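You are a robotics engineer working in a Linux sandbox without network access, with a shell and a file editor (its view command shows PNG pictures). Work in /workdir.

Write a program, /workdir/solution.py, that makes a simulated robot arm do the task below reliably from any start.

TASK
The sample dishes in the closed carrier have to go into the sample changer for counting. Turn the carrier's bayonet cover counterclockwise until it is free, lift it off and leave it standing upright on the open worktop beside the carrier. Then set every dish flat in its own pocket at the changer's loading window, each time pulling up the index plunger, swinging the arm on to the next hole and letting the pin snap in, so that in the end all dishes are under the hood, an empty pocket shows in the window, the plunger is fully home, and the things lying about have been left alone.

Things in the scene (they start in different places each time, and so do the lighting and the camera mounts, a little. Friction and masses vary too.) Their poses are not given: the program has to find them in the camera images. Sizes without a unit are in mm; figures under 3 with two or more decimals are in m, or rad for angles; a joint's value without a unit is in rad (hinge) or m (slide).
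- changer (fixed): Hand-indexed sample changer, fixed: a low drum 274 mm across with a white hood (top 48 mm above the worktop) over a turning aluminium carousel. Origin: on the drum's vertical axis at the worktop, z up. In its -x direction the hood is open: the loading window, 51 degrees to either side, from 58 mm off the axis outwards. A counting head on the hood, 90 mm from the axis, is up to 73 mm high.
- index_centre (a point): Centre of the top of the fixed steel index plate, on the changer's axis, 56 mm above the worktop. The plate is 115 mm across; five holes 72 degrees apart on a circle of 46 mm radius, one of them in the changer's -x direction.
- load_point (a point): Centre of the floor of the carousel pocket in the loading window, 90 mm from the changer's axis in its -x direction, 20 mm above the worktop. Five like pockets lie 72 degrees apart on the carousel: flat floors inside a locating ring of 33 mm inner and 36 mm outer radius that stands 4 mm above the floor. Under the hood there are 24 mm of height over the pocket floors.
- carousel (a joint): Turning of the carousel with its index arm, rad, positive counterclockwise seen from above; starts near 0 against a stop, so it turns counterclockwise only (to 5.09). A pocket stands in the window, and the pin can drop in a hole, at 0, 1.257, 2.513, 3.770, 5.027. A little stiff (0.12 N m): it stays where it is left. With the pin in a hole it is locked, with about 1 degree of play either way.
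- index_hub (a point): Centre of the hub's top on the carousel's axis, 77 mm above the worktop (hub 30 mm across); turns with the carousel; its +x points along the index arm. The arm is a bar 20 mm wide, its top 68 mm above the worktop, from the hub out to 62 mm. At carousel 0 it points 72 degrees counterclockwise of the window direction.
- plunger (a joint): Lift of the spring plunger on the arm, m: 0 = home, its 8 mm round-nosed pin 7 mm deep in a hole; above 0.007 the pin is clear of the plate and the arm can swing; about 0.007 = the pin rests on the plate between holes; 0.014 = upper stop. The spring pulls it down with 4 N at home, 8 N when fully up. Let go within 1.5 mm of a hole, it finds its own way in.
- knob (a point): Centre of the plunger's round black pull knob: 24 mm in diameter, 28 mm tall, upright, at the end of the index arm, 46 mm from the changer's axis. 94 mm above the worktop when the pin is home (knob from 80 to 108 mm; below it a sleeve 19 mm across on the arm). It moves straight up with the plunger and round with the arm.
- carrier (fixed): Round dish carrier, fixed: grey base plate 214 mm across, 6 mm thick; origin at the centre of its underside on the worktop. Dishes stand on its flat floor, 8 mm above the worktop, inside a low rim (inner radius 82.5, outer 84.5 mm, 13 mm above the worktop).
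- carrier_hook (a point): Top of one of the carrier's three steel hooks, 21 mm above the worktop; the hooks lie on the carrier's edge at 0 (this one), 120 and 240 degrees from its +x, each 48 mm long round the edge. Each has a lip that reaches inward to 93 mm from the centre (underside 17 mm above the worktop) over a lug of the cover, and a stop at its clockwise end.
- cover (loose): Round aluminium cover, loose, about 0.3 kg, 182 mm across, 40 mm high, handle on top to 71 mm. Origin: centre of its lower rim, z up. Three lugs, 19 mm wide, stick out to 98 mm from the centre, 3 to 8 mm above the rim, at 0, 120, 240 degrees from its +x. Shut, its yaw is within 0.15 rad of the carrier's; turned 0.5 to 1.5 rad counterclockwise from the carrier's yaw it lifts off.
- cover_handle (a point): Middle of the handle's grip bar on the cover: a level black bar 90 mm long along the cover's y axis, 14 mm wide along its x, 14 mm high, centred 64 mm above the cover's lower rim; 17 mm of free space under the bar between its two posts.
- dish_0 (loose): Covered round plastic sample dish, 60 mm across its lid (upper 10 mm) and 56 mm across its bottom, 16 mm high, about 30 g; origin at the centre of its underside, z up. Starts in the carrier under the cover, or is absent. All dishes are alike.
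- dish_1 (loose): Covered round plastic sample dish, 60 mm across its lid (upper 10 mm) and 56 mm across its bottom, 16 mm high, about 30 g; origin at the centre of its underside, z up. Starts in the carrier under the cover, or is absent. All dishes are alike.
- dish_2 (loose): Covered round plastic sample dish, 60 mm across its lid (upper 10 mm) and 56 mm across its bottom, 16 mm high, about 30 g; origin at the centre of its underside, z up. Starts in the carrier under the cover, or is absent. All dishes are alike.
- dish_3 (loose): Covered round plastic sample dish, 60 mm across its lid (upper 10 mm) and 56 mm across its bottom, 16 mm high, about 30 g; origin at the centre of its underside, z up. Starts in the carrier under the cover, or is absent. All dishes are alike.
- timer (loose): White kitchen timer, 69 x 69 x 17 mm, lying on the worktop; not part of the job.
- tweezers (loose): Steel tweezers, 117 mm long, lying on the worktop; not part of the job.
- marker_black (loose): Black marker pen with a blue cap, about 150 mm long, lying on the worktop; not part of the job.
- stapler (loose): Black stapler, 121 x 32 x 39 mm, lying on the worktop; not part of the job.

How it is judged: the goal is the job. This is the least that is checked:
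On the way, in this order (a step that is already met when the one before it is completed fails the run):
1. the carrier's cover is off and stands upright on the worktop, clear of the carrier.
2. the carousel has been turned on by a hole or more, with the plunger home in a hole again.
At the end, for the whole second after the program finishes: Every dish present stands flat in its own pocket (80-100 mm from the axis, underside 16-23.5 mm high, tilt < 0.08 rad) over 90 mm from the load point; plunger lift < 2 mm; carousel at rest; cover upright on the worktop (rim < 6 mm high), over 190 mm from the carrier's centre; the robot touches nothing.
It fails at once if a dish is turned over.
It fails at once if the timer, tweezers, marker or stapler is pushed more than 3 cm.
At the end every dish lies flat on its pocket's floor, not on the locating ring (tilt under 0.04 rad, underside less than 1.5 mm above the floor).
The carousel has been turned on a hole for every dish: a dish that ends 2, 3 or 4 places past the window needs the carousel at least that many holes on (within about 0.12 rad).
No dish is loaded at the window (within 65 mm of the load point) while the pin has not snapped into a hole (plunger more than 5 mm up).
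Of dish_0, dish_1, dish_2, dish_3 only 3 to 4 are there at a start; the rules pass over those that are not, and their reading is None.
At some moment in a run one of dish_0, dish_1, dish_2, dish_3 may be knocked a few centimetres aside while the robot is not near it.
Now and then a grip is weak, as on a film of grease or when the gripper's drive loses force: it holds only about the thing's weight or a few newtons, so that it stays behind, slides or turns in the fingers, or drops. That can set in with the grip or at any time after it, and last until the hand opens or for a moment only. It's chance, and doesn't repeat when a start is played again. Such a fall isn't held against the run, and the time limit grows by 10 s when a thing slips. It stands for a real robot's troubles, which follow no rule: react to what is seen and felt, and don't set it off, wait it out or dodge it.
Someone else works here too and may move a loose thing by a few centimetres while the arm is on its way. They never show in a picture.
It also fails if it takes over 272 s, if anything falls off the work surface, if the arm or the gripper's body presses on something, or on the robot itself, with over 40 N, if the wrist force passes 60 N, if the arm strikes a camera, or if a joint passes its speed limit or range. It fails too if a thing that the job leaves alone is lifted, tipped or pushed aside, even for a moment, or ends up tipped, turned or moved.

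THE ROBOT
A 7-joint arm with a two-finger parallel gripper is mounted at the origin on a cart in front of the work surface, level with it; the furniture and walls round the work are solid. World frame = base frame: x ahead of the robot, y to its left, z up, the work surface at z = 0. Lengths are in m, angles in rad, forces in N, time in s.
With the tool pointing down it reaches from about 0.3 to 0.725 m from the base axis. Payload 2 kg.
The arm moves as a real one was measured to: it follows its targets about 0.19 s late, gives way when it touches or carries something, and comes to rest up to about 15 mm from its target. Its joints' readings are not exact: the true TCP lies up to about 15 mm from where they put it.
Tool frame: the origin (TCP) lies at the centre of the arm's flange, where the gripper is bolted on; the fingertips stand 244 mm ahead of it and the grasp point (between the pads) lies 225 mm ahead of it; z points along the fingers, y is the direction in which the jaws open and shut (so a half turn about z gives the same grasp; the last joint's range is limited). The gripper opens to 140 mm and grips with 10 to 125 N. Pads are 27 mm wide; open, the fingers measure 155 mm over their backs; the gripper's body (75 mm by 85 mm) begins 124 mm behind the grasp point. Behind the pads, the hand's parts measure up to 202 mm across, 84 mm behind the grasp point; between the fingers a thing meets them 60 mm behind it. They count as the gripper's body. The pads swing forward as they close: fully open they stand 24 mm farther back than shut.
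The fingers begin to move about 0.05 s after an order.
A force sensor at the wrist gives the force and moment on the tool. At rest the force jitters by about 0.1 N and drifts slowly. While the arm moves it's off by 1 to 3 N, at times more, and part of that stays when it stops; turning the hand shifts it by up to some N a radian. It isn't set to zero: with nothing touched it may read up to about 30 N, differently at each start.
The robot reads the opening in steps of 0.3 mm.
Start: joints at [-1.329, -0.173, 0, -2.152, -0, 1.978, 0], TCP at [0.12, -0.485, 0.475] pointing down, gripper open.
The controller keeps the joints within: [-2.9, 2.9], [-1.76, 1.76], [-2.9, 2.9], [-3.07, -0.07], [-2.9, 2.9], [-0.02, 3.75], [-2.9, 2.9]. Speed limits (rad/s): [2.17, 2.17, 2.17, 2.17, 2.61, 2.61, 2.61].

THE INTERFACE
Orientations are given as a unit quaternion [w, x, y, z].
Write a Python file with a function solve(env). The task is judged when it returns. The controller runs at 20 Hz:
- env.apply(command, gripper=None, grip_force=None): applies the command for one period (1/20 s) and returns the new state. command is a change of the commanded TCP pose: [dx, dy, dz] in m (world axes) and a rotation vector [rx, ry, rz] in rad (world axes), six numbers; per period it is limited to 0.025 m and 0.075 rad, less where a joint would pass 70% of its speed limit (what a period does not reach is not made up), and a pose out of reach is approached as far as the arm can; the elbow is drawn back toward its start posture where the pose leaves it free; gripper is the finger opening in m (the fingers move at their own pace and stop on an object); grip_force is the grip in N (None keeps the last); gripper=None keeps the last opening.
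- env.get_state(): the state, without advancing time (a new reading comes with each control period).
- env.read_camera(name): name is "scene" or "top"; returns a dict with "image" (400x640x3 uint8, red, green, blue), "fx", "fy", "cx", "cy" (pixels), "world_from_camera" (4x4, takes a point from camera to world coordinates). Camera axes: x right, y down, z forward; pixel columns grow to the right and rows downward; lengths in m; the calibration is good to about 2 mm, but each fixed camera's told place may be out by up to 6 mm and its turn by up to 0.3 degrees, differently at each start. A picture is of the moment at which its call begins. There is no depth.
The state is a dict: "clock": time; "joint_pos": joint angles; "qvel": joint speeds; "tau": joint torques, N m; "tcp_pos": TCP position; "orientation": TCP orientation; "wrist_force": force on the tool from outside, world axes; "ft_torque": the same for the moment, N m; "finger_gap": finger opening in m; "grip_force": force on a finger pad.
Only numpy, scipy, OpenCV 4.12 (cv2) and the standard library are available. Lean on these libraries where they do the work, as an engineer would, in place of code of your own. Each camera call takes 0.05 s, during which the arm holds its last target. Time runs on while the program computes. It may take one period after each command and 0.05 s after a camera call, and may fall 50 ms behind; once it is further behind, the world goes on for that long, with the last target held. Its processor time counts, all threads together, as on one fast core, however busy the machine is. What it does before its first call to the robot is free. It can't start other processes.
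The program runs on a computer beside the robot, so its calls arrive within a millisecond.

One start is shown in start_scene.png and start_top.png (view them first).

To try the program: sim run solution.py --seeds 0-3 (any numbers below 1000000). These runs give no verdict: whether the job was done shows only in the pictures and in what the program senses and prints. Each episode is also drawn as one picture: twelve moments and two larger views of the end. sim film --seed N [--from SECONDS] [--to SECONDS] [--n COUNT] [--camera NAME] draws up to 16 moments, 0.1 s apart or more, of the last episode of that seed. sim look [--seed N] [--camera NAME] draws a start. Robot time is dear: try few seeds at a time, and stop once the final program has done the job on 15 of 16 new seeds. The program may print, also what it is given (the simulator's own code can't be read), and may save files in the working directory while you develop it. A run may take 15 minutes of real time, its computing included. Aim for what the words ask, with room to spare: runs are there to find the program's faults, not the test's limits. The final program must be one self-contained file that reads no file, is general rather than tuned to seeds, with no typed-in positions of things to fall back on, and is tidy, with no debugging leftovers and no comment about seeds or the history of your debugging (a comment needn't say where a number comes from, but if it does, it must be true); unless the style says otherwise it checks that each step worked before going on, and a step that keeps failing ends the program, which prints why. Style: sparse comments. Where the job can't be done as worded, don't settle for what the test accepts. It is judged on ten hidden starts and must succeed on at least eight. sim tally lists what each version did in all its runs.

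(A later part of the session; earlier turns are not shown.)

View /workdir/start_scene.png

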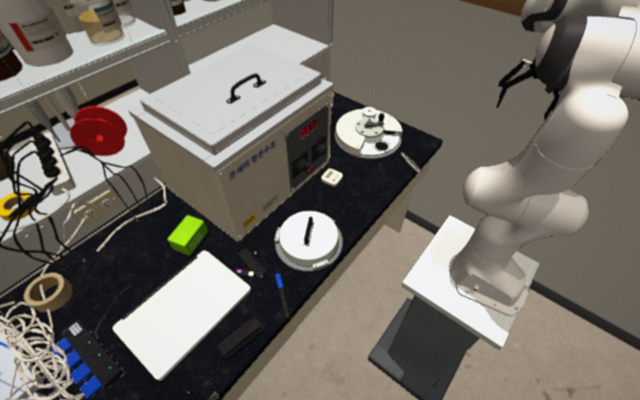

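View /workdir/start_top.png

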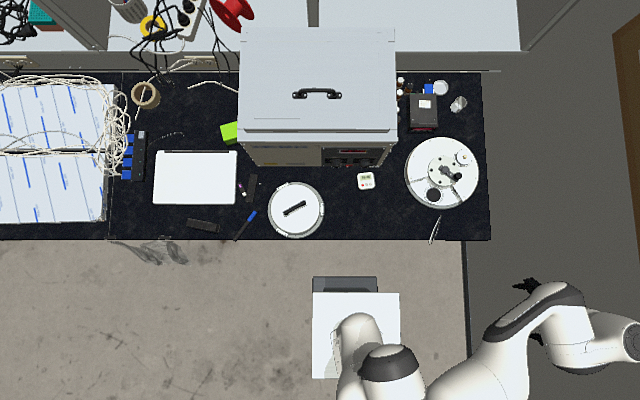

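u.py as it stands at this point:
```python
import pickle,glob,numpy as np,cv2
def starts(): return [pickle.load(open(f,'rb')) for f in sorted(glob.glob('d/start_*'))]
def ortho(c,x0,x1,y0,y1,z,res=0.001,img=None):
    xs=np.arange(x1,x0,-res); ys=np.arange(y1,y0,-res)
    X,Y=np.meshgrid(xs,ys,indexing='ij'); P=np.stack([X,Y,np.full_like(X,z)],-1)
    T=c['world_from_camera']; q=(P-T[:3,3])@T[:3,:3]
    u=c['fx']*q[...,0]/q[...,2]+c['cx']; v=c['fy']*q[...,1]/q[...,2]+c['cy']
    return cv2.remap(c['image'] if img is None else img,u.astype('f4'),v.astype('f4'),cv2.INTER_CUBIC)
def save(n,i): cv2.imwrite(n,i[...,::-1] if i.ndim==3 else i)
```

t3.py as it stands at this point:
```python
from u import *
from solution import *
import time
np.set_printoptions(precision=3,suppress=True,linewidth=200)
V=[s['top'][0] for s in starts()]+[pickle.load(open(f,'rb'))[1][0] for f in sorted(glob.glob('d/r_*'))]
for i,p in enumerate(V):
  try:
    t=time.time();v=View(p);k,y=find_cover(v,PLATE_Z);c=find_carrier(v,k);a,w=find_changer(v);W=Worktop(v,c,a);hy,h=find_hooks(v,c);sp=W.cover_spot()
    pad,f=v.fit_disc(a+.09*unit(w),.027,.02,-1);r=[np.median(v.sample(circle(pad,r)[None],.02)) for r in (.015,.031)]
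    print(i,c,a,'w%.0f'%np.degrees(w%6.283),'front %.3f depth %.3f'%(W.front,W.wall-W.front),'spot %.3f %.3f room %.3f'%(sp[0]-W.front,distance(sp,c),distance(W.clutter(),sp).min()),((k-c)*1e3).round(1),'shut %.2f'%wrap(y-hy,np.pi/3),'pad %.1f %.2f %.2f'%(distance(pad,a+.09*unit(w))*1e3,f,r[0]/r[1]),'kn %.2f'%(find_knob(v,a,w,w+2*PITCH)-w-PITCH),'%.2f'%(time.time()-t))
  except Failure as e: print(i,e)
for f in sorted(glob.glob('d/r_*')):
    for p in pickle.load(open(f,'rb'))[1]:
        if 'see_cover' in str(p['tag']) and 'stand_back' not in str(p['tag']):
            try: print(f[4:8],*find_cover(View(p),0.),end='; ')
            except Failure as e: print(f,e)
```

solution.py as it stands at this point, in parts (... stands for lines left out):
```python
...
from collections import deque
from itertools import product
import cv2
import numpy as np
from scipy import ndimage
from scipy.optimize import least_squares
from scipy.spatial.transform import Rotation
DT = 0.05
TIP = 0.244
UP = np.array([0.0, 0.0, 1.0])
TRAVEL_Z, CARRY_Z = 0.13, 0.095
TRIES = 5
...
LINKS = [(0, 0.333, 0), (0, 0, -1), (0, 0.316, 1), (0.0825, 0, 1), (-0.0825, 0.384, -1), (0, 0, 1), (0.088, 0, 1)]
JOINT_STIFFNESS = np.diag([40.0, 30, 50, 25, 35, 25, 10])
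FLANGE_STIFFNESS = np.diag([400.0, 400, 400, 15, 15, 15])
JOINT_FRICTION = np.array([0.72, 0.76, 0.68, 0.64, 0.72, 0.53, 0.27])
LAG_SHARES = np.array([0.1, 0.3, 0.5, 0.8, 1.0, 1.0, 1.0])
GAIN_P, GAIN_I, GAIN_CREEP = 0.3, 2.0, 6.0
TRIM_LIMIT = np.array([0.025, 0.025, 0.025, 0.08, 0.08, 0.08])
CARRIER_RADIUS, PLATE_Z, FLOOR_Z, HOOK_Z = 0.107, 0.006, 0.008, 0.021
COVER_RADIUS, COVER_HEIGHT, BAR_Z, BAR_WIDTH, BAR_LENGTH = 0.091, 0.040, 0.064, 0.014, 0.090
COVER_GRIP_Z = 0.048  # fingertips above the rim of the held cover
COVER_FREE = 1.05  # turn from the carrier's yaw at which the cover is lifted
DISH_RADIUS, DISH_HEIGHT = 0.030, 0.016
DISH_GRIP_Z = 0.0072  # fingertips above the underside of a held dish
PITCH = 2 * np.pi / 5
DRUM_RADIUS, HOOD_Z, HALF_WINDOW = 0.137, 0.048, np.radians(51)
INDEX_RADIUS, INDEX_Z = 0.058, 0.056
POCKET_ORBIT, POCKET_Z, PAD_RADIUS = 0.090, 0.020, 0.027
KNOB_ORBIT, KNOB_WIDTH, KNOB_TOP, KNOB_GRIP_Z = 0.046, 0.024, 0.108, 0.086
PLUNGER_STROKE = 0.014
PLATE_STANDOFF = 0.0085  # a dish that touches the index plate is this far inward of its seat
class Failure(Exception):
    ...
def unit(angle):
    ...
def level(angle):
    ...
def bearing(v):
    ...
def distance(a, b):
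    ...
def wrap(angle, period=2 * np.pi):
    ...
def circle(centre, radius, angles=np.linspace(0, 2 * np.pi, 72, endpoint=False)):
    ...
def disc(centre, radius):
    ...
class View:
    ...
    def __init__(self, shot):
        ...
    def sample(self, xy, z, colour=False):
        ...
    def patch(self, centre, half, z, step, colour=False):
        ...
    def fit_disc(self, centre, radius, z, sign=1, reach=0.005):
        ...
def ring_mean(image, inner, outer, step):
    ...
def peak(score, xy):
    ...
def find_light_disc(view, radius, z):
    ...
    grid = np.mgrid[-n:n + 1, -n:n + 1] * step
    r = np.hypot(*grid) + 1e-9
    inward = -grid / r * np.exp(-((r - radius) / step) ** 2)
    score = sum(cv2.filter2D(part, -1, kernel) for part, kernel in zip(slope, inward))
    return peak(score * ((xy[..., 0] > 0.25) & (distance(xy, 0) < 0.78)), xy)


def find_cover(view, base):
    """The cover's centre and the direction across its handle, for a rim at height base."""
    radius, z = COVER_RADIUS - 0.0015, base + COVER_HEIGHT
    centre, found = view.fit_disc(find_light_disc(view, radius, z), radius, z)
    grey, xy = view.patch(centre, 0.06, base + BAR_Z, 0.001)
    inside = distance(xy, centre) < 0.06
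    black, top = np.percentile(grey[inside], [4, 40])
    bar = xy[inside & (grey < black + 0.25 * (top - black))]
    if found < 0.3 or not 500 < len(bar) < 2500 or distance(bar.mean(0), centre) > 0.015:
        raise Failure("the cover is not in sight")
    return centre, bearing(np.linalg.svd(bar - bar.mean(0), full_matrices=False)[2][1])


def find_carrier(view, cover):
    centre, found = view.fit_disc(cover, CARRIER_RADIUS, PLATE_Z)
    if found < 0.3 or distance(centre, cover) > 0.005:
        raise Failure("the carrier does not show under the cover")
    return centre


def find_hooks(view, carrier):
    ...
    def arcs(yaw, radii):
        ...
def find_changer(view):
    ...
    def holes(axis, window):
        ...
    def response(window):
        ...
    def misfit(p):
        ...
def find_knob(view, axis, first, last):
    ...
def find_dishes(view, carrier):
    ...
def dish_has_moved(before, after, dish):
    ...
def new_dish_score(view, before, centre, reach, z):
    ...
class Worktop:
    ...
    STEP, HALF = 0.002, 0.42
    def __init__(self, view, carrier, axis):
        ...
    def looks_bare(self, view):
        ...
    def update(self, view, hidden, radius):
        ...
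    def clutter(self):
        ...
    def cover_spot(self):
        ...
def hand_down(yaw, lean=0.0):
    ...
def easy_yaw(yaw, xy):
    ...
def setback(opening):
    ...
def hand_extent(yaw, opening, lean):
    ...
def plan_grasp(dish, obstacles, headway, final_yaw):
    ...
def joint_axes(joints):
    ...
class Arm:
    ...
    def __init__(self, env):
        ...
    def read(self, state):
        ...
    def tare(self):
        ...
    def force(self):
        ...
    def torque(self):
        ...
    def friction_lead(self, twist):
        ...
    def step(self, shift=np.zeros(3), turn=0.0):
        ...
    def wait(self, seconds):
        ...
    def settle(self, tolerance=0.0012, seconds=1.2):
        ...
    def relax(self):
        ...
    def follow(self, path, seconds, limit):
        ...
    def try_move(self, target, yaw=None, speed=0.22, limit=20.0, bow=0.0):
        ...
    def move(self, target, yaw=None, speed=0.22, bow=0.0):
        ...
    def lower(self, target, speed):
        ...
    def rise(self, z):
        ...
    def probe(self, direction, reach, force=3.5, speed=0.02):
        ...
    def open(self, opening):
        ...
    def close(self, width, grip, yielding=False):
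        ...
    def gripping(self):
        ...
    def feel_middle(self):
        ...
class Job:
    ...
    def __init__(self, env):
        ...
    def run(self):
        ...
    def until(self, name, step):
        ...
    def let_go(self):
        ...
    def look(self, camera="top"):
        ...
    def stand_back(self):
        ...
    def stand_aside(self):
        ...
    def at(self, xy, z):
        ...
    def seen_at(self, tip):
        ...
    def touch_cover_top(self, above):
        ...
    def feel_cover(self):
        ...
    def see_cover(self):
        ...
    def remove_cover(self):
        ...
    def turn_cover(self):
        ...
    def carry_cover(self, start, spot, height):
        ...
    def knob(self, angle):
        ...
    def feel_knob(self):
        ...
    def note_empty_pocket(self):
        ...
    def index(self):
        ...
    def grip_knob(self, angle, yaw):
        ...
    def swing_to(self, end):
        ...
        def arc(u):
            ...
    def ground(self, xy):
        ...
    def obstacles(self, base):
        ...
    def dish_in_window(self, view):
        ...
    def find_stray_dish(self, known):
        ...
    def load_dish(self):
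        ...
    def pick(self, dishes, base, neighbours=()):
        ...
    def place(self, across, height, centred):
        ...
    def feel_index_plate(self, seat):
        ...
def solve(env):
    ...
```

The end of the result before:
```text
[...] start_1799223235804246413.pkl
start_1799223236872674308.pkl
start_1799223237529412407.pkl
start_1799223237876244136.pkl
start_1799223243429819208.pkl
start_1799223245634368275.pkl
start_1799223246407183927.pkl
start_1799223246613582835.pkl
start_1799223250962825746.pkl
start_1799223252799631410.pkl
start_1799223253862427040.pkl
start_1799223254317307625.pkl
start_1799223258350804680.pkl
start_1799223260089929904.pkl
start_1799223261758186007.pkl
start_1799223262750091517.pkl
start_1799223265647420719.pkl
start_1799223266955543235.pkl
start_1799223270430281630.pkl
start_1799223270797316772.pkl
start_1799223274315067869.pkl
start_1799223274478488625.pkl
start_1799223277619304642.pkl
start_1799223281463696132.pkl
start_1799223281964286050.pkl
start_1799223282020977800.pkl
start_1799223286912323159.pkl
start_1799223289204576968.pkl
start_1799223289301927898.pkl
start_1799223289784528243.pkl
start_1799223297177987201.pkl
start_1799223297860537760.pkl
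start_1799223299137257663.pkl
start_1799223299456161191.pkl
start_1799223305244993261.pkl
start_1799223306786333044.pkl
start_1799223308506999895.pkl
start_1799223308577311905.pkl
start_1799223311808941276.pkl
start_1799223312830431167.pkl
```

```bash
cd /workdir && sed -n 324,642p solution.py
```

```bash
cd /workdir && cat > t10.py <<'E'
from u import *
from solution import *
V=[s['top'][0] for s in starts()]
ims=[]
for i in (3,7,18):
    v=View(V[i]); z=PLATE_Z+COVER_HEIGHT; r=COVER_RADIUS-.0015
    ro=find_light_disc(v,r,z); c,f=v.fit_disc(ro,r,z)
    grey, xy = v.patch(c, 0.06, PLATE_Z + BAR_Z, 0.001)
    inside = distance(xy, c) < 0.06
    black, top = np.percentile(grey[inside], [4, 40])
    bar = xy[inside & (grey < black + 0.25 * (top - black))]
    print(i,ro,c,f,black,top,len(bar),distance(bar.mean(0),c))
    ims.append(V[i]['image'])
save('a.png',np.vstack(ims))
E
python3 t10.py
```

```text
def plan_grasp(dish, obstacles, headway, final_yaw):
    """Merit, jaw direction, opening and lean of the grasp that leaves the most room round the fingers
    and, while the hand turns on to final_yaw and draws back, within the headway in +x."""
    yaws = (bearing(dish) - np.pi / 2 + np.arange(-2.3, 2.31, 0.06))[:, None]
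    offsets = obstacles[distance(obstacles, dish) < 0.08] - dish
    along = np.abs(unit(yaws[:, 0]).T @ offsets.T)
    across = np.abs(unit(yaws[:, 0] + np.pi / 2).T @ offsets.T)
    progress = np.linspace(0, 1, 8)
    plans = []
    for opening, lean in product((0.068, 0.072, 0.076, 0.082), (0.0, 0.2)):
        gaps = np.hypot(np.maximum(np.abs(along - opening / 2 - 0.004) - 0.004, 0), np.maximum(across - 0.0135, 0))
        swept = hand_extent(yaws + progress * (final_yaw - yaws), opening, lean) - 0.03 * progress
        room = np.minimum(gaps.min(1, initial=opening / 2 - DISH_RADIUS), headway - swept.max(1))
        merit = room - 0.0006 * np.abs(yaws[:, 0] - final_yaw) - 0.03 * lean
        plans.append((merit.max(), yaws[merit.argmax(), 0], opening, lean))
    return max(plans)


def joint_axes(joints):
    """Origins and directions of the seven joint axes."""
    frame, frames = np.eye(4), []
    for (a, d, quarter), angle in zip(LINKS, joints):
        (ca, sa), (c, s) = unit(quarter * np.pi / 2), unit(angle)
        frame = frame @ [[c, -s, 0, a], [s * ca, c * ca, -sa, -sa * d], [s * sa, c * sa, ca, ca * d], [0, 0, 0, 1]]
        frames.append(frame)
    return np.array(frames)[:, :3, 3], np.array(frames)[:, :3, 2]


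class Arm:
    """Servos the shut fingertips' position to `goal`, with the hand pointing down."""

    def __init__(self, env):
        self.env = env
        self.read(env.get_state())
        self.sent = self.state["tcp_pos"].copy(), self.rot
        self.goal, self.yaw = self.tip.copy(), bearing(self.rot.apply([0, 1, 0]))
        self.trim, self.unloaded_trim = np.zeros(6), None
        self.recent = deque([np.zeros(4)] * len(LAG_SHARES), len(LAG_SHARES))
        self.servoed = np.eye(3)
        self.lean = self.lean_goal = 0.0
        self.opening, self.grip = self.gap, 20.0
        self.tare()

    def read(self, state):
        self.state = state
        self.rot = Rotation.from_quat(np.roll(state["orientation"], -1))
        self.tip = state["tcp_pos"] + self.rot.apply(TIP * UP)
        self.gap = state["finger_gap"]

    def tare(self):
        self.zero, self.zero_torque = self.state["wrist_force"].copy(), self.state["ft_torque"][2]

    @property
    def force(self):
        return self.state["wrist_force"] - self.zero

    @property
    def torque(self):
        return self.state["ft_torque"][2] - self.zero_torque

    def friction_lead(self, twist):
        """How far the target has to lead to overcome the joints' friction at this tip twist."""
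        origins, axes = joint_axes(self.state["joint_pos"])
        at_tip, at_flange = (np.vstack([np.cross(axes, point - origins).T, axes.T])
                             for point in (self.tip, self.state["tcp_pos"]))
        drift = self.state["qvel"]
        speeds = drift + np.linalg.pinv(at_tip) @ (twist - at_tip @ drift)
        stiffness = at_flange.T @ FLANGE_STIFFNESS @ at_flange + JOINT_STIFFNESS
        return at_tip @ np.linalg.solve(stiffness, JOINT_FRICTION * np.tanh(speeds / 0.01))

    def step(self, shift=np.zeros(3), turn=0.0):
        self.goal, self.yaw = self.goal + shift, self.yaw + turn
        self.lean += np.clip(self.lean_goal - self.lean, -0.01, 0.01)
        self.recent.append(np.append(shift, turn))
        owed = LAG_SHARES @ np.array(self.recent)
        error = np.concatenate([self.servoed @ (self.goal - owed[:3] - self.tip),
                                (hand_down(self.yaw - owed[3], self.lean) * self.rot.inv()).as_rotvec()])
        if np.linalg.norm(owed[:3]) < 0.0065:
            self.trim = np.clip(self.trim + GAIN_I * DT * error, -TRIM_LIMIT, TRIM_LIMIT)
        twist = np.append(shift, [0, 0, turn]) / DT + GAIN_CREEP * error
        lead = self.trim + GAIN_P * error + self.friction_lead(twist)
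        rot = Rotation.from_rotvec(lead[3:]) * hand_down(self.yaw, self.lean)
        flange = self.goal + lead[:3] - rot.apply(TIP * UP)
        move, spin = flange - self.sent[0], (rot * self.sent[1].inv()).as_rotvec()
        move /= max(1, np.linalg.norm(move) / 0.024)
        spin /= max(1, np.linalg.norm(spin) / 0.072)
        self.sent = self.sent[0] + move, Rotation.from_rotvec(spin) * self.sent[1]
        self.read(self.env.apply(np.concatenate([move, spin]), self.opening, self.grip))

    def wait(self, seconds):
        for _ in range(round(seconds / DT)):
            self.step()

    def settle(self, tolerance=0.0012, seconds=1.2):
        calm = 0
        for _ in range(round(seconds / DT)):
            calm = calm + 1 if distance(self.goal, self.tip) < tolerance else 0
            if calm == 3:
                return
            self.step()

    def relax(self):
        self.goal = self.tip.copy()
        self.recent.extend(np.zeros((len(LAG_SHARES), 4)))

    def follow(self, path, seconds, limit):
        """Run along path(0..1) -> (position, yaw); False if a force over the limit cuts it short."""
        n = max(round(seconds / DT), 1)
        loaded = self.gripping()
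        over = 0
        for u in (1 - np.cos(np.pi * np.arange(1, n + 1) / n)) / 2:
            position, yaw = path(u)
            self.step(position - self.goal, yaw - self.yaw)
            if loaded and not self.gripping():
                raise Failure("it slipped out of the fingers")
            over = over + 1 if np.linalg.norm(self.force) > limit else 0
            if over == 2:
                self.relax()
                return False
        return True

    def try_move(self, target, yaw=None, speed=0.22, limit=20.0, bow=0.0):
        """A straight move, or one that bows toward -x; False if something is in the way."""
        start, yaw0 = self.goal.copy(), self.yaw
        turn = 0.0 if yaw is None else yaw - yaw0
        wrist = abs(turn - bearing(target) + bearing(start))
        length = distance(target, start)
        seconds = max(length / speed, max(abs(turn), wrist) / 0.8, 3.2 * np.sqrt(length), 0.3)
        return self.follow(lambda u: (start + u * (target - start) - [4 * bow * u * (1 - u), 0, 0], yaw0 + u * turn),
                           seconds, limit)

    def move(self, target, yaw=None, speed=0.22, bow=0.0):
        self.tare()
        if not self.try_move(target, yaw, speed, bow=bow):
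            raise Failure("the hand ran into something")

    def lower(self, target, speed):
        """A careful move; False if it meets something."""
        self.tare()
        return self.try_move(target, speed=speed, limit=5.5)

    def rise(self, z):
        if self.goal[2] < z:
            self.move([*self.goal[:2], z])

    def probe(self, direction, reach, force=3.5, speed=0.02):
        """Creep along direction until something pushes back; returns the tip there, or None."""
        over = 0
        for _ in range(round(reach / speed / DT)):
            self.step(direction * speed * DT)
            over = over + 1 if -self.force @ direction > force else 0
            if over == 2:
                self.relax()
                return self.tip.copy()
        return None

    def open(self, opening):
        self.opening = opening
        for _ in range(20):
            self.step()
            if abs(self.gap - opening) < 0.002:
                break
        if self.unloaded_trim is not None:
            self.trim, self.unloaded_trim = self.unloaded_trim, None

    def close(self, width, grip, yielding=False):
        """Shut the jaws, and tell if they firmly hold a thing this wide. A yielding hand is drawn to it."""
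        self.tare()
        self.grip, self.opening, self.unloaded_trim = grip, self.gap, self.trim
        if yielding:
            self.servoed = np.eye(3) - np.outer(level(self.yaw), level(self.yaw))
        while self.opening > width - 0.012:
            self.opening = max(self.opening - 0.005, 0.0)
            self.step()
        self.opening = 0.0
        self.wait(0.3)
        self.goal += (np.eye(3) - self.servoed) @ (self.tip - self.goal)
        self.servoed = np.eye(3)
        return width - 0.007 < self.gap < width + 0.004 and self.state["grip_force"] > grip / 2

    def gripping(self):
        return self.opening == 0 and self.gap > 0.004

    def feel_middle(self):
        """Push the held thing to both ends of its play along the jaws, and stay at the middle."""
        jaws = level(self.yaw)
        ends = [self.probe(sign * jaws, 0.03, 5.0, 0.025) for sign in (1, -1)]
        if any(end is None for end in ends) or abs(jaws @ (ends[0] - ends[1])) > 0.009:
            raise Failure("the held thing gives way")
        self.goal += jaws * (jaws @ (np.mean(ends, axis=0) - self.goal))
        self.settle(0.001, 0.5)


# ---------------------------------------------------------------- job

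class Job:
    """Positions are kept as the top camera sees them, and turned into arm readings by `at`."""

    def __init__(self, env):
        self.env = env
        self.arm = Arm(env)
        view = self.look()
        self.cover, yaw = find_cover(view, PLATE_Z)
        self.carrier = find_carrier(view, self.cover)
        hook_yaw, self.hooks = find_hooks(view, self.carrier)
        self.axis, self.window = find_changer(view)
        self.load_point = self.axis + POCKET_ORBIT * unit(self.window)
        self.load_yaw = easy_yaw(self.window + np.pi / 2, self.load_point)
        self.worktop = Worktop(view, self.carrier, self.axis)
        self.cover_yaw = easy_yaw(yaw + COVER_FREE / 2, self.carrier) - COVER_FREE / 2
        self.free_yaw = self.cover_yaw + COVER_FREE - np.clip(wrap(yaw - hook_yaw, np.pi / 3), -0.15, 0.15)
        self.astride_handle = self.cover_is_level = False
        self.anchors = []  # seen points, each with the offset of the arm's reading there
        self.overview = None  # the whole worktop once the cover is off
        self.empty_window = self.pocket = None  # picture and centre of the pocket that is to be filled
        self.doubted = np.zeros(2)
        self.knob_angle = self.window + PITCH  # None while it has to be looked up
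        self.waiting = 0
        self.holes_done = 0

    def run(self):
        self.stand_back()
        self.until("feeling for the cover", self.feel_cover)
        self.until("taking the cover off", self.remove_cover)
        dishes = find_dishes(self.overview, self.carrier)
        if not dishes:
            raise Failure("no dish shows in the carrier")
        self.waiting = len(dishes)
        self.until("feeling for the knob", self.feel_knob)
        self.until("finding the pocket", self.note_empty_pocket)
        while self.waiting and self.holes_done < 4:
            self.until("loading a dish", self.load_dish)
            self.waiting -= 1
            self.until("indexing", self.index)
            self.holes_done += 1
            self.waiting = max(self.waiting, len(find_dishes(self.empty_window, self.carrier)))
        self.until("checking the cover", self.remove_cover)
        print(f"Done: {self.holes_done} dishes loaded in {self.arm.state['clock']:.0f} s")

    def until(self, name, step):
        """Repeat a step until it has worked."""
        for _ in range(TRIES):
            try:
                return step()
            except Failure as failure:
                print(f"{self.arm.state['clock']:.0f} s, {name}: {failure}")
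                self.let_go()
        raise Failure(f"{name} failed {TRIES} times")

    def let_go(self):
        """Put down whatever is in the hand, and back off upward."""
        arm = self.arm
        arm.relax()
        if arm.gripping():
            arm.wait(0.3)
            arm.tare()
            arm.probe(-UP, 0.1, 4.0, 0.03)
        if arm.opening == 0:
            arm.open(np.clip(arm.gap + 0.016, 0.04, 0.14))
        arm.rise(self.at(self.seen_at(arm.tip), TRAVEL_Z)[2])
        arm.lean_goal = 0.0

    def look(self, camera="top"):
        return View(self.env.read_camera(camera))

    def stand_back(self):
        """Look from between carrier and changer, where the arm hides neither."""
        between = 0.35 * unit(bearing(0.62 * self.carrier + 0.38 * self.axis))
        if distance(self.arm.goal, self.at(between, TRAVEL_Z)) > 0.005:
            self.arm.move(self.at(between, TRAVEL_Z), np.clip(self.arm.yaw, -3.0, 0.0))
        return self.look()

    def stand_aside(self):
        """Look from beyond the changer, where the arm hides nothing on the worktop."""
        aside = 0.44 * unit(bearing(self.axis) - 0.55)
        if self.arm.goal[1] > self.carrier[1] - CARRIER_RADIUS:
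            self.stand_back()
        self.arm.move(self.at(aside, TRAVEL_Z + 0.01), np.clip(self.arm.yaw, -3.6, -1.6))
        return self.look()

    def at(self, xy, z):
        """The arm's reading at a seen point: shifted, turned and scaled to match the anchors."""
        point = np.array([*xy, z])
        if not self.anchors:
            return point
        seen, offset = self.anchors[0]
        if len(self.anchors) == 1:
            return point + offset
        share = complex(*(xy - seen)) / complex(*(self.anchors[1][0] - seen))
        change = self.anchors[1][1] - offset
        shift = share * complex(*change[:2])
        return point + offset + [shift.real, shift.imag, share.real * change[2]]

    def seen_at(self, tip):
        return 2 * tip[:2] - self.at(tip[:2], 0)[:2]

    # ------------------------------------------------------------ cover

    def touch_cover_top(self, above):
        """Come down astride the handle from a height, and return the arm's reading of the cover's top."""
        arm = self.arm
        arm.opening = 0.08
        arm.move(self.at(self.cover, TRAVEL_Z), self.cover_yaw)
        arm.lower(self.at(self.cover, above), 0.07)
        touch = arm.probe(-UP, above - COVER_HEIGHT + 0.03)
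        if touch is None:
            raise Failure("the cover's top is not where it was seen")
        return touch[2] + setback(0.08)

    def feel_cover(self):
        """Anchor the arm to the shut cover: its top for height, its handle for position."""
        arm = self.arm
        top = PLATE_Z + COVER_HEIGHT
        felt = self.touch_cover_top(top + 0.016)
        if abs(felt - top) > 0.018:
            raise Failure("the fingers landed on the handle")
        arm.move([*arm.goal[:2], felt + 0.010])
        if not arm.close(BAR_WIDTH, 40, yielding=True):
            raise Failure("no firm grip on the handle")
```

```text
3 [0.476 0.204] [0.47331313 0.20241885] 0.2361111111111111 55.94781448364258 242.05056762695312 1102 0.006351392559902057
7 [0.473 0.249] [0.47282731 0.25043701] 0.2777777777777778 40.507027282714844 238.94110717773438 1246 0.007371495808317027
18 [0.464 0.204] [0.46304674 0.2020707 ] 0.20833333333333334 46.278911743164066 238.884765625 1180 0.007342529234841523
```

View /workdir/a.png

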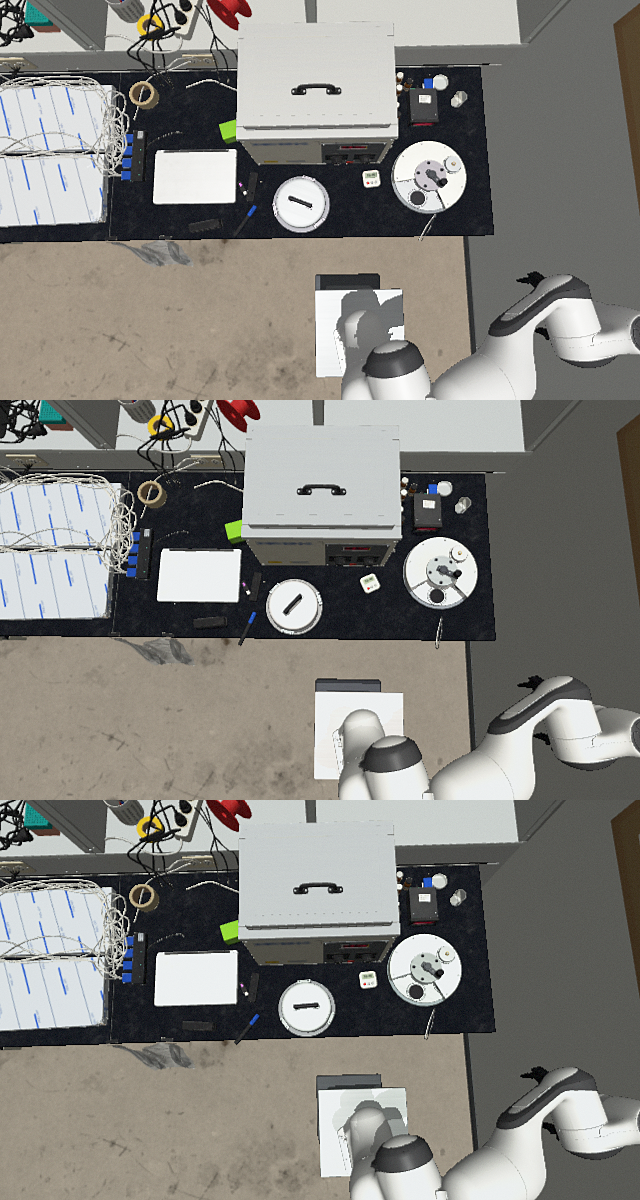

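```bash
cd /workdir && python3 - <<'E'
s=open('solution.py').read()
a=s.index("def find_cover(");b=s.index("def find_carrier(")
s=s[:a]+'''def find_cover(view, base):
    """The cover's centre and the direction across its handle, for a rim at height base."""
    radius, z = COVER_RADIUS - 0.0015, base + COVER_HEIGHT
    rough = find_light_disc(view, radius, z)
    grey, xy = view.patch(rough, 0.065, base + BAR_Z, 0.001)
    inside = distance(xy, rough) < 0.065
    black, top = np.percentile(grey[inside], [3, 40])
    bar = xy[inside & (grey < black + 0.25 * (top - black))]
    if 500 < len(bar) < 2500:
        centre, found = view.fit_disc(bar.mean(0), radius, z)
        if found > 0.3:
            return centre, bearing(np.linalg.svd(bar - bar.mean(0), full_matrices=False)[2][1])
    raise Failure("the cover is not in sight")


'''+s[b:]
open('solution.py','w').write(s)
E
cat > t10.py <<'E'
from u import *
from solution import *
np.set_printoptions(precision=1,suppress=True)
V=[(s['top'][0],PLATE_Z) for s in starts()]
for f in sorted(glob.glob('d/r_*')):
    P=pickle.load(open(f,'rb'))[1]; V.append((P[0],PLATE_Z))
    V+=[(p,0.) for p in P if 'see_cover' in str(p['tag']) and 'stand_back' not in str(p['tag'])]
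for i,(p,base) in enumerate(V):
    view=View(p)
    radius, z = COVER_RADIUS - 0.0015, base + COVER_HEIGHT
    rough = find_light_disc(view, radius, z)
    grey, xy = view.patch(rough, 0.065, base + BAR_Z, 0.001)
    inside = distance(xy, rough) < 0.065
    black, top = np.percentile(grey[inside], [3, 40])
    bar = xy[inside & (grey < black + 0.25 * (top - black))]
    c,f=view.fit_disc(bar.mean(0), radius, z)
    c2,f2=view.fit_disc(c, CARRIER_RADIUS, PLATE_Z)
    print(i,base,len(bar),'%.0f %.0f'%(black,top),'f %.2f %.2f'%(f,f2),(rough-c)*1e3,(bar.mean(0)-c)*1e3,(c2-c)*1e3)
E
python3 t10.py
```

```text
0 0.006 1161 29 220 f 0.90 0.90 [ 4.4 -0.7] [-0.5  0.7] [1.1 0.4]
1 0.006 1211 33 243 f 0.97 0.93 [1.9 2. ] [-0.5 -1.4] [0.8 0.6]
2 0.006 1261 41 229 f 1.00 0.93 [1.  2.3] [-0.2 -2.8] [1.4 0. ]
3 0.006 1092 53 242 f 0.64 0.93 [9.5 1.6] [0.4 0.6] [1.1 0.5]
4 0.006 1050 38 239 f 0.90 0.85 [3.  2.6] [-0.1 -0.4] [0.7 0.2]
5 0.006 1059 43 239 f 0.92 0.79 [2.9 3.8] [0.3 0.6] [1.1 0.5]
6 0.006 1164 54 224 f 0.96 0.90 [ 3.6 -0.3] [-0.3 -0.1] [1.5 0.4]
7 0.006 1236 39 239 f 0.83 0.90 [4.8 3.1] [-1.2  0. ] [1.2 0.8]
8 0.006 1102 45 239 f 0.96 0.92 [5.  1.9] [-0.5 -1.3] [0.7 0.5]
9 0.006 1202 41 236 f 0.92 0.89 [1.8 1.8] [-0.6 -0.3] [1.2 0.8]
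10 0.006 1119 59 244 f 0.96 0.89 [2.8 0.2] [-0.4  0.2] [0.8 0.6]
11 0.006 1050 26 216 f 0.97 0.83 [2.1 0.3] [-0.6 -1. ] [ 0.2 -0.4]
12 0.006 1392 55 235 f 0.99 0.90 [6.1 2.4] [-2.5 -2.5] [0.4 0.5]
13 0.006 1138 41 239 f 0.93 0.89 [ 3.6 -0.8] [-0.4 -2.1] [1.  0.7]
14 0.006 1102 35 244 f 0.96 0.93 [ 5.9 -0.7] [-0.4  1.1] [1.1 0.5]
15 0.006 1294 66 235 f 0.86 0.85 [3.8 2.9] [-0.8 -1.2] [ 0.8 -0.1]
16 0.006 1172 35 241 f 0.96 0.86 [5.4 0.8] [-1.  -0.1] [1.  0.7]
17 0.006 1114 34 231 f 0.89 0.88 [3.4 2.7] [ 0.1 -0.6] [1.2 0.3]
18 0.006 1173 44 239 f 0.78 0.93 [7.6 0.6] [-0.7 -0.1] [1.2 0.6]
19 0.006 1090 27 218 f 1.00 0.90 [1.7 0.3] [ 0.8 -1.1] [1.5 0.3]
20 0.006 1226 29 239 f 0.99 0.88 [4.9 2.7] [ 0.1 -1.5] [1.2 0.7]
21 0.006 1146 47 247 f 0.90 0.90 [4.  1.2] [-0.4 -0.3] [ 0.7 -0.2]
22 0.006 1057 28 211 f 0.99 0.96 [1.8 0.3] [1.2 0.1] [1.8 0.8]
23 0.006 1068 20 199 f 0.96 0.92 [3.1 2.4] [-0.4 -1.8] [ 0.2 -0.3]
24 0.006 1119 24 217 f 0.96 0.90 [1.5 1.3] [-0.4 -1.4] [0.9 0.2]
25 0.006 1169 56 237 f 0.93 0.88 [4.3 2.7] [-0.3 -0.2] [1.  0.6]
26 0.006 1101 40 238 f 1.00 0.85 [3. 2.] [-0.5 -1.5] [ 1.6 -0.1]
27 0.006 1133 44 239 f 0.93 0.90 [6.1 2. ] [-0.1 -0.9] [1.3 0.6]
28 0.006 1138 51 236 f 0.97 0.85 [3.9 0. ] [-0.6 -0. ] [0.9 0.5]
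29 0.006 1009 26 155 f 0.82 0.93 [ 9.7 -0.3] [ 0.5 -0.2] [0.5 0.6]
30 0.006 1053 48 243 f 0.82 0.90 [3.6 4.8] [-1.1 -0.9] [0.8 0.7]
31 0.006 1202 32 225 f 0.96 0.88 [2.7 2.5] [-0.1 -0.5] [0.7 0.6]
32 0.006 1204 50 239 f 0.89 0.93 [5.9 1. ] [-0.6 -0.2] [1.1 0.3]
33 0.006 1273 48 223 f 0.97 0.89 [1.5 0.9] [ 0.5 -2.1] [0.9 0.4]
34 0.006 1164 60 236 f 0.96 0.85 [3.  3.5] [-0.6 -1.9] [0.9 0.5]
35 0.006 1140 25 206 f 0.97 0.90 [-0. -1.] [-1.3 -1.5] [ 0.5 -0. ]
36 0.006 1227 42 247 f 0.89 0.89 [5.  1.6] [-1.4 -0.3] [1. 1.]
37 0.006 1294 61 235 f 0.93 0.92 [5.  3.5] [ 0.2 -1.2] [1.1 0.8]
38 0.006 1167 33 224 f 0.89 0.88 [5.8 2.2] [-0.4 -0.7] [1.  0.6]
39 0.006 1116 42 209 f 0.88 0.89 [5.2 6.2] [-0.4  0.2] [0.9 0.6]
40 0.006 1148 33 245 f 1.00 0.82 [0.  0.4] [ 1.1 -0.8] [1.4 0.3]
41 0.006 1160 26 218 f 0.97 0.96 [5.3 0.7] [-0.9 -0.1] [1.  0.6]
42 0.006 1172 31 222 f 0.83 0.76 [5.5 1.6] [-1.1  0.3] [0.9 0.5]
43 0.006 1118 32 239 f 0.85 0.90 [ 4.8 -0.2] [-0.5  0.3] [1.1 0.9]
44 0.006 1113 30 236 f 0.96 0.96 [1.2 1.1] [0.5 0. ] [1.4 0.5]
45 0.006 1137 46 218 f 0.97 0.89 [2.2 2. ] [-0.7  1.7] [0.5 0.9]
46 0.006 1173 40 225 f 1.00 0.86 [ 0.  -1.3] [-0.5 -2.3] [ 1.2 -0. ]
47 0.006 1188 37 243 f 0.97 0.90 [0.6 0.8] [ 0.6 -0.6] [0.8 0.4]
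48 0.006 1177 49 237 f 0.94 0.92 [2.7 1.3] [-1.1 -0.2] [0.7 0.7]
49 0.006 1136 47 234 f 0.92 0.90 [ 5.3 -0.6] [ 0.  -0.9] [0.9 0.6]
50 0.006 1083 61 234 f 0.85 0.89 [1.2 0. ] [ 0.4 -0. ] [1.2 0.5]
51 0.006 1209 48 242 f 0.96 0.88 [0.4 1. ] [ 0.5 -1.4] [1.1 0.1]
52 0.006 1092 53 242 f 0.64 0.93 [9.5 1.6] [0.4 0.6] [1.1 0.5]
53 0.0 1032 46 238 f 0.88 0.14 [ 0.3 -1.2] [ 0.7 -1.2] [ 1.9 -5.2]
54 0.0 1037 47 239 f 0.88 0.26 [ 0.4 -1.2] [ 0.8 -1.2] [-4.   5.2]
55 0.006 1261 41 229 f 1.00 0.93 [1.  2.3] [-0.2 -2.8] [1.4 0. ]
56 0.0 1100 28 222 f 0.97 0.32 [ 0.3 -0.5] [-0.8 -3.4] [-3.7  8.1]
57 0.0 1106 29 223 f 0.97 0.31 [ 0.3 -0.4] [-0.8 -3.3] [-2.   8.2]
58 0.006 1102 45 239 f 0.96 0.92 [5.  1.9] [-0.5 -1.3] [0.7 0.5]
59 0.0 1031 40 239 f 0.90 0.11 [-1.3 -1.6] [ 0. -1.] [ 2.1 -6.2]
60 0.0 1035 41 240 f 0.88 0.06 [-1.4 -1.5] [-0.1 -1. ] [ 4.7 -2.1]
61 0.006 1143 21 204 f 0.99 0.92 [-0.  -0.2] [-0.2 -2.3] [ 0.7 -0.5]
62 0.0 1084 14 166 f 0.74 0.04 [ 2.1 -0.7] [-0.3 -2. ] [-3.4  3. ]
63 0.0 1079 13 166 f 0.75 0.21 [ 2.1 -0.6] [-0.3 -2.1] [-3.8  6.4]
64 0.0 1084 14 166 f 0.75 0.11 [ 2.1 -0.7] [-0.3 -2.1] [-4.2  4.6]
65 0.0 1077 14 166 f 0.78 0.11 [ 2.1 -0.6] [-0.3 -2.1] [-3.6  3.6]
66 0.0 1074 14 166 f 0.72 0.11 [ 2.2 -0.7] [-0.3 -1.8] [-4.   4.2]
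67 0.006 1161 29 220 f 0.90 0.90 [ 4.4 -0.7] [-0.5  0.7] [1.1 0.4]
68 0.006 1255 61 233 f 0.99 0.93 [0.2 0.3] [-1.   0.2] [1.4 0.7]
69 0.0 1165 53 230 f 0.94 0.10 [ 1.4 -1.1] [-1.1  0.4] [-0.9 -2.7]
70 0.0 1166 52 231 f 0.94 0.10 [ 1.4 -1.1] [-1.1  0.4] [ 0.9 -1.9]
71 0.006 1164 54 224 f 0.96 0.90 [ 3.6 -0.3] [-0.3 -0.1] [1.5 0.4]
72 0.0 1209 52 220 f 0.89 0.90 [1.1 0.7] [-0.4 -0.1] [-1.  -1.5]
73 0.0 1112 54 218 f 0.92 0.08 [0.7 0.8] [-1.2 -0.4] [ 2.9 -3.9]
74 0.0 1085 53 219 f 0.96 0.04 [0.5 0.1] [-0.7 -0.8] [ 1.8 -1. ]
75 0.006 1059 43 239 f 0.92 0.79 [2.9 3.8] [0.3 0.6] [1.1 0.5]
76 0.0 1076 47 239 f 0.96 0.15 [ 0.7 -0.7] [-0.3 -0.8] [ 2.2 -2.6]
77 0.0 1072 47 239 f 0.96 0.10 [ 0.6 -0.8] [-0.2 -0.9] [ 1.1 -3.3]
78 0.006 1211 33 243 f 0.97 0.93 [1.9 2. ] [-0.5 -1.4] [0.8 0.6]
79 0.006 1021 27 121 f 0.90 0.93 [-0.6  1.3] [0.6 2. ] [1.  1.2]
80 0.0 951 17 112 f 0.62 0.10 [ 1.  -0.2] [-0.9 -0.5] [-5.5  4. ]
81 0.0 941 16 112 f 0.68 0.10 [ 0.8 -0.4] [-0.8 -0.7] [-4.4  5.9]
82 0.0 941 17 112 f 0.71 0.06 [ 0.9 -0.2] [-0.9 -0.5] [-5.3  3.1]
83 0.0 936 17 112 f 0.65 0.24 [ 1.  -0.3] [-0.7 -0.6] [-4.4  4.8]
84 0.0 941 16 112 f 0.62 0.35 [ 4.  -0.3] [-0.9 -0.6] [-6.3  5.2]
85 0.006 1202 41 236 f 0.92 0.89 [1.8 1.8] [-0.6 -0.3] [1.2 0.8]
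86 0.0 1210 36 229 f 0.97 0.18 [ 1.4 -1.2] [-0.9 -0. ] [ 2.5 -2.1]
87 0.0 1211 36 231 f 0.96 0.19 [ 1.6 -0.8] [-1.  -0.2] [ 4.  -0.5]
88 0.006 1050 38 239 f 0.90 0.85 [3.  2.6] [-0.1 -0.4] [0.7 0.2]
89 0.0 1038 34 239 f 0.94 0.28 [0.1 0.8] [-0.3 -0.4] [-5.6  3.7]
90 0.0 1041 35 239 f 0.96 0.35 [0.2 0.8] [-0.2 -0.4] [-3.   8.5]
91 0.006 1203 44 239 f 0.94 0.93 [2.5 2. ] [-0.1 -0.9] [0.8 0.7]
92 0.0 1126 44 240 f 0.92 0.17 [ 2.2 -0.3] [ 0.7 -1.2] [ 2.6 -0.5]
93 0.0 1129 44 240 f 0.90 0.06 [ 2.1 -0.3] [ 0.6 -1.2] [0.7 1.9]
```

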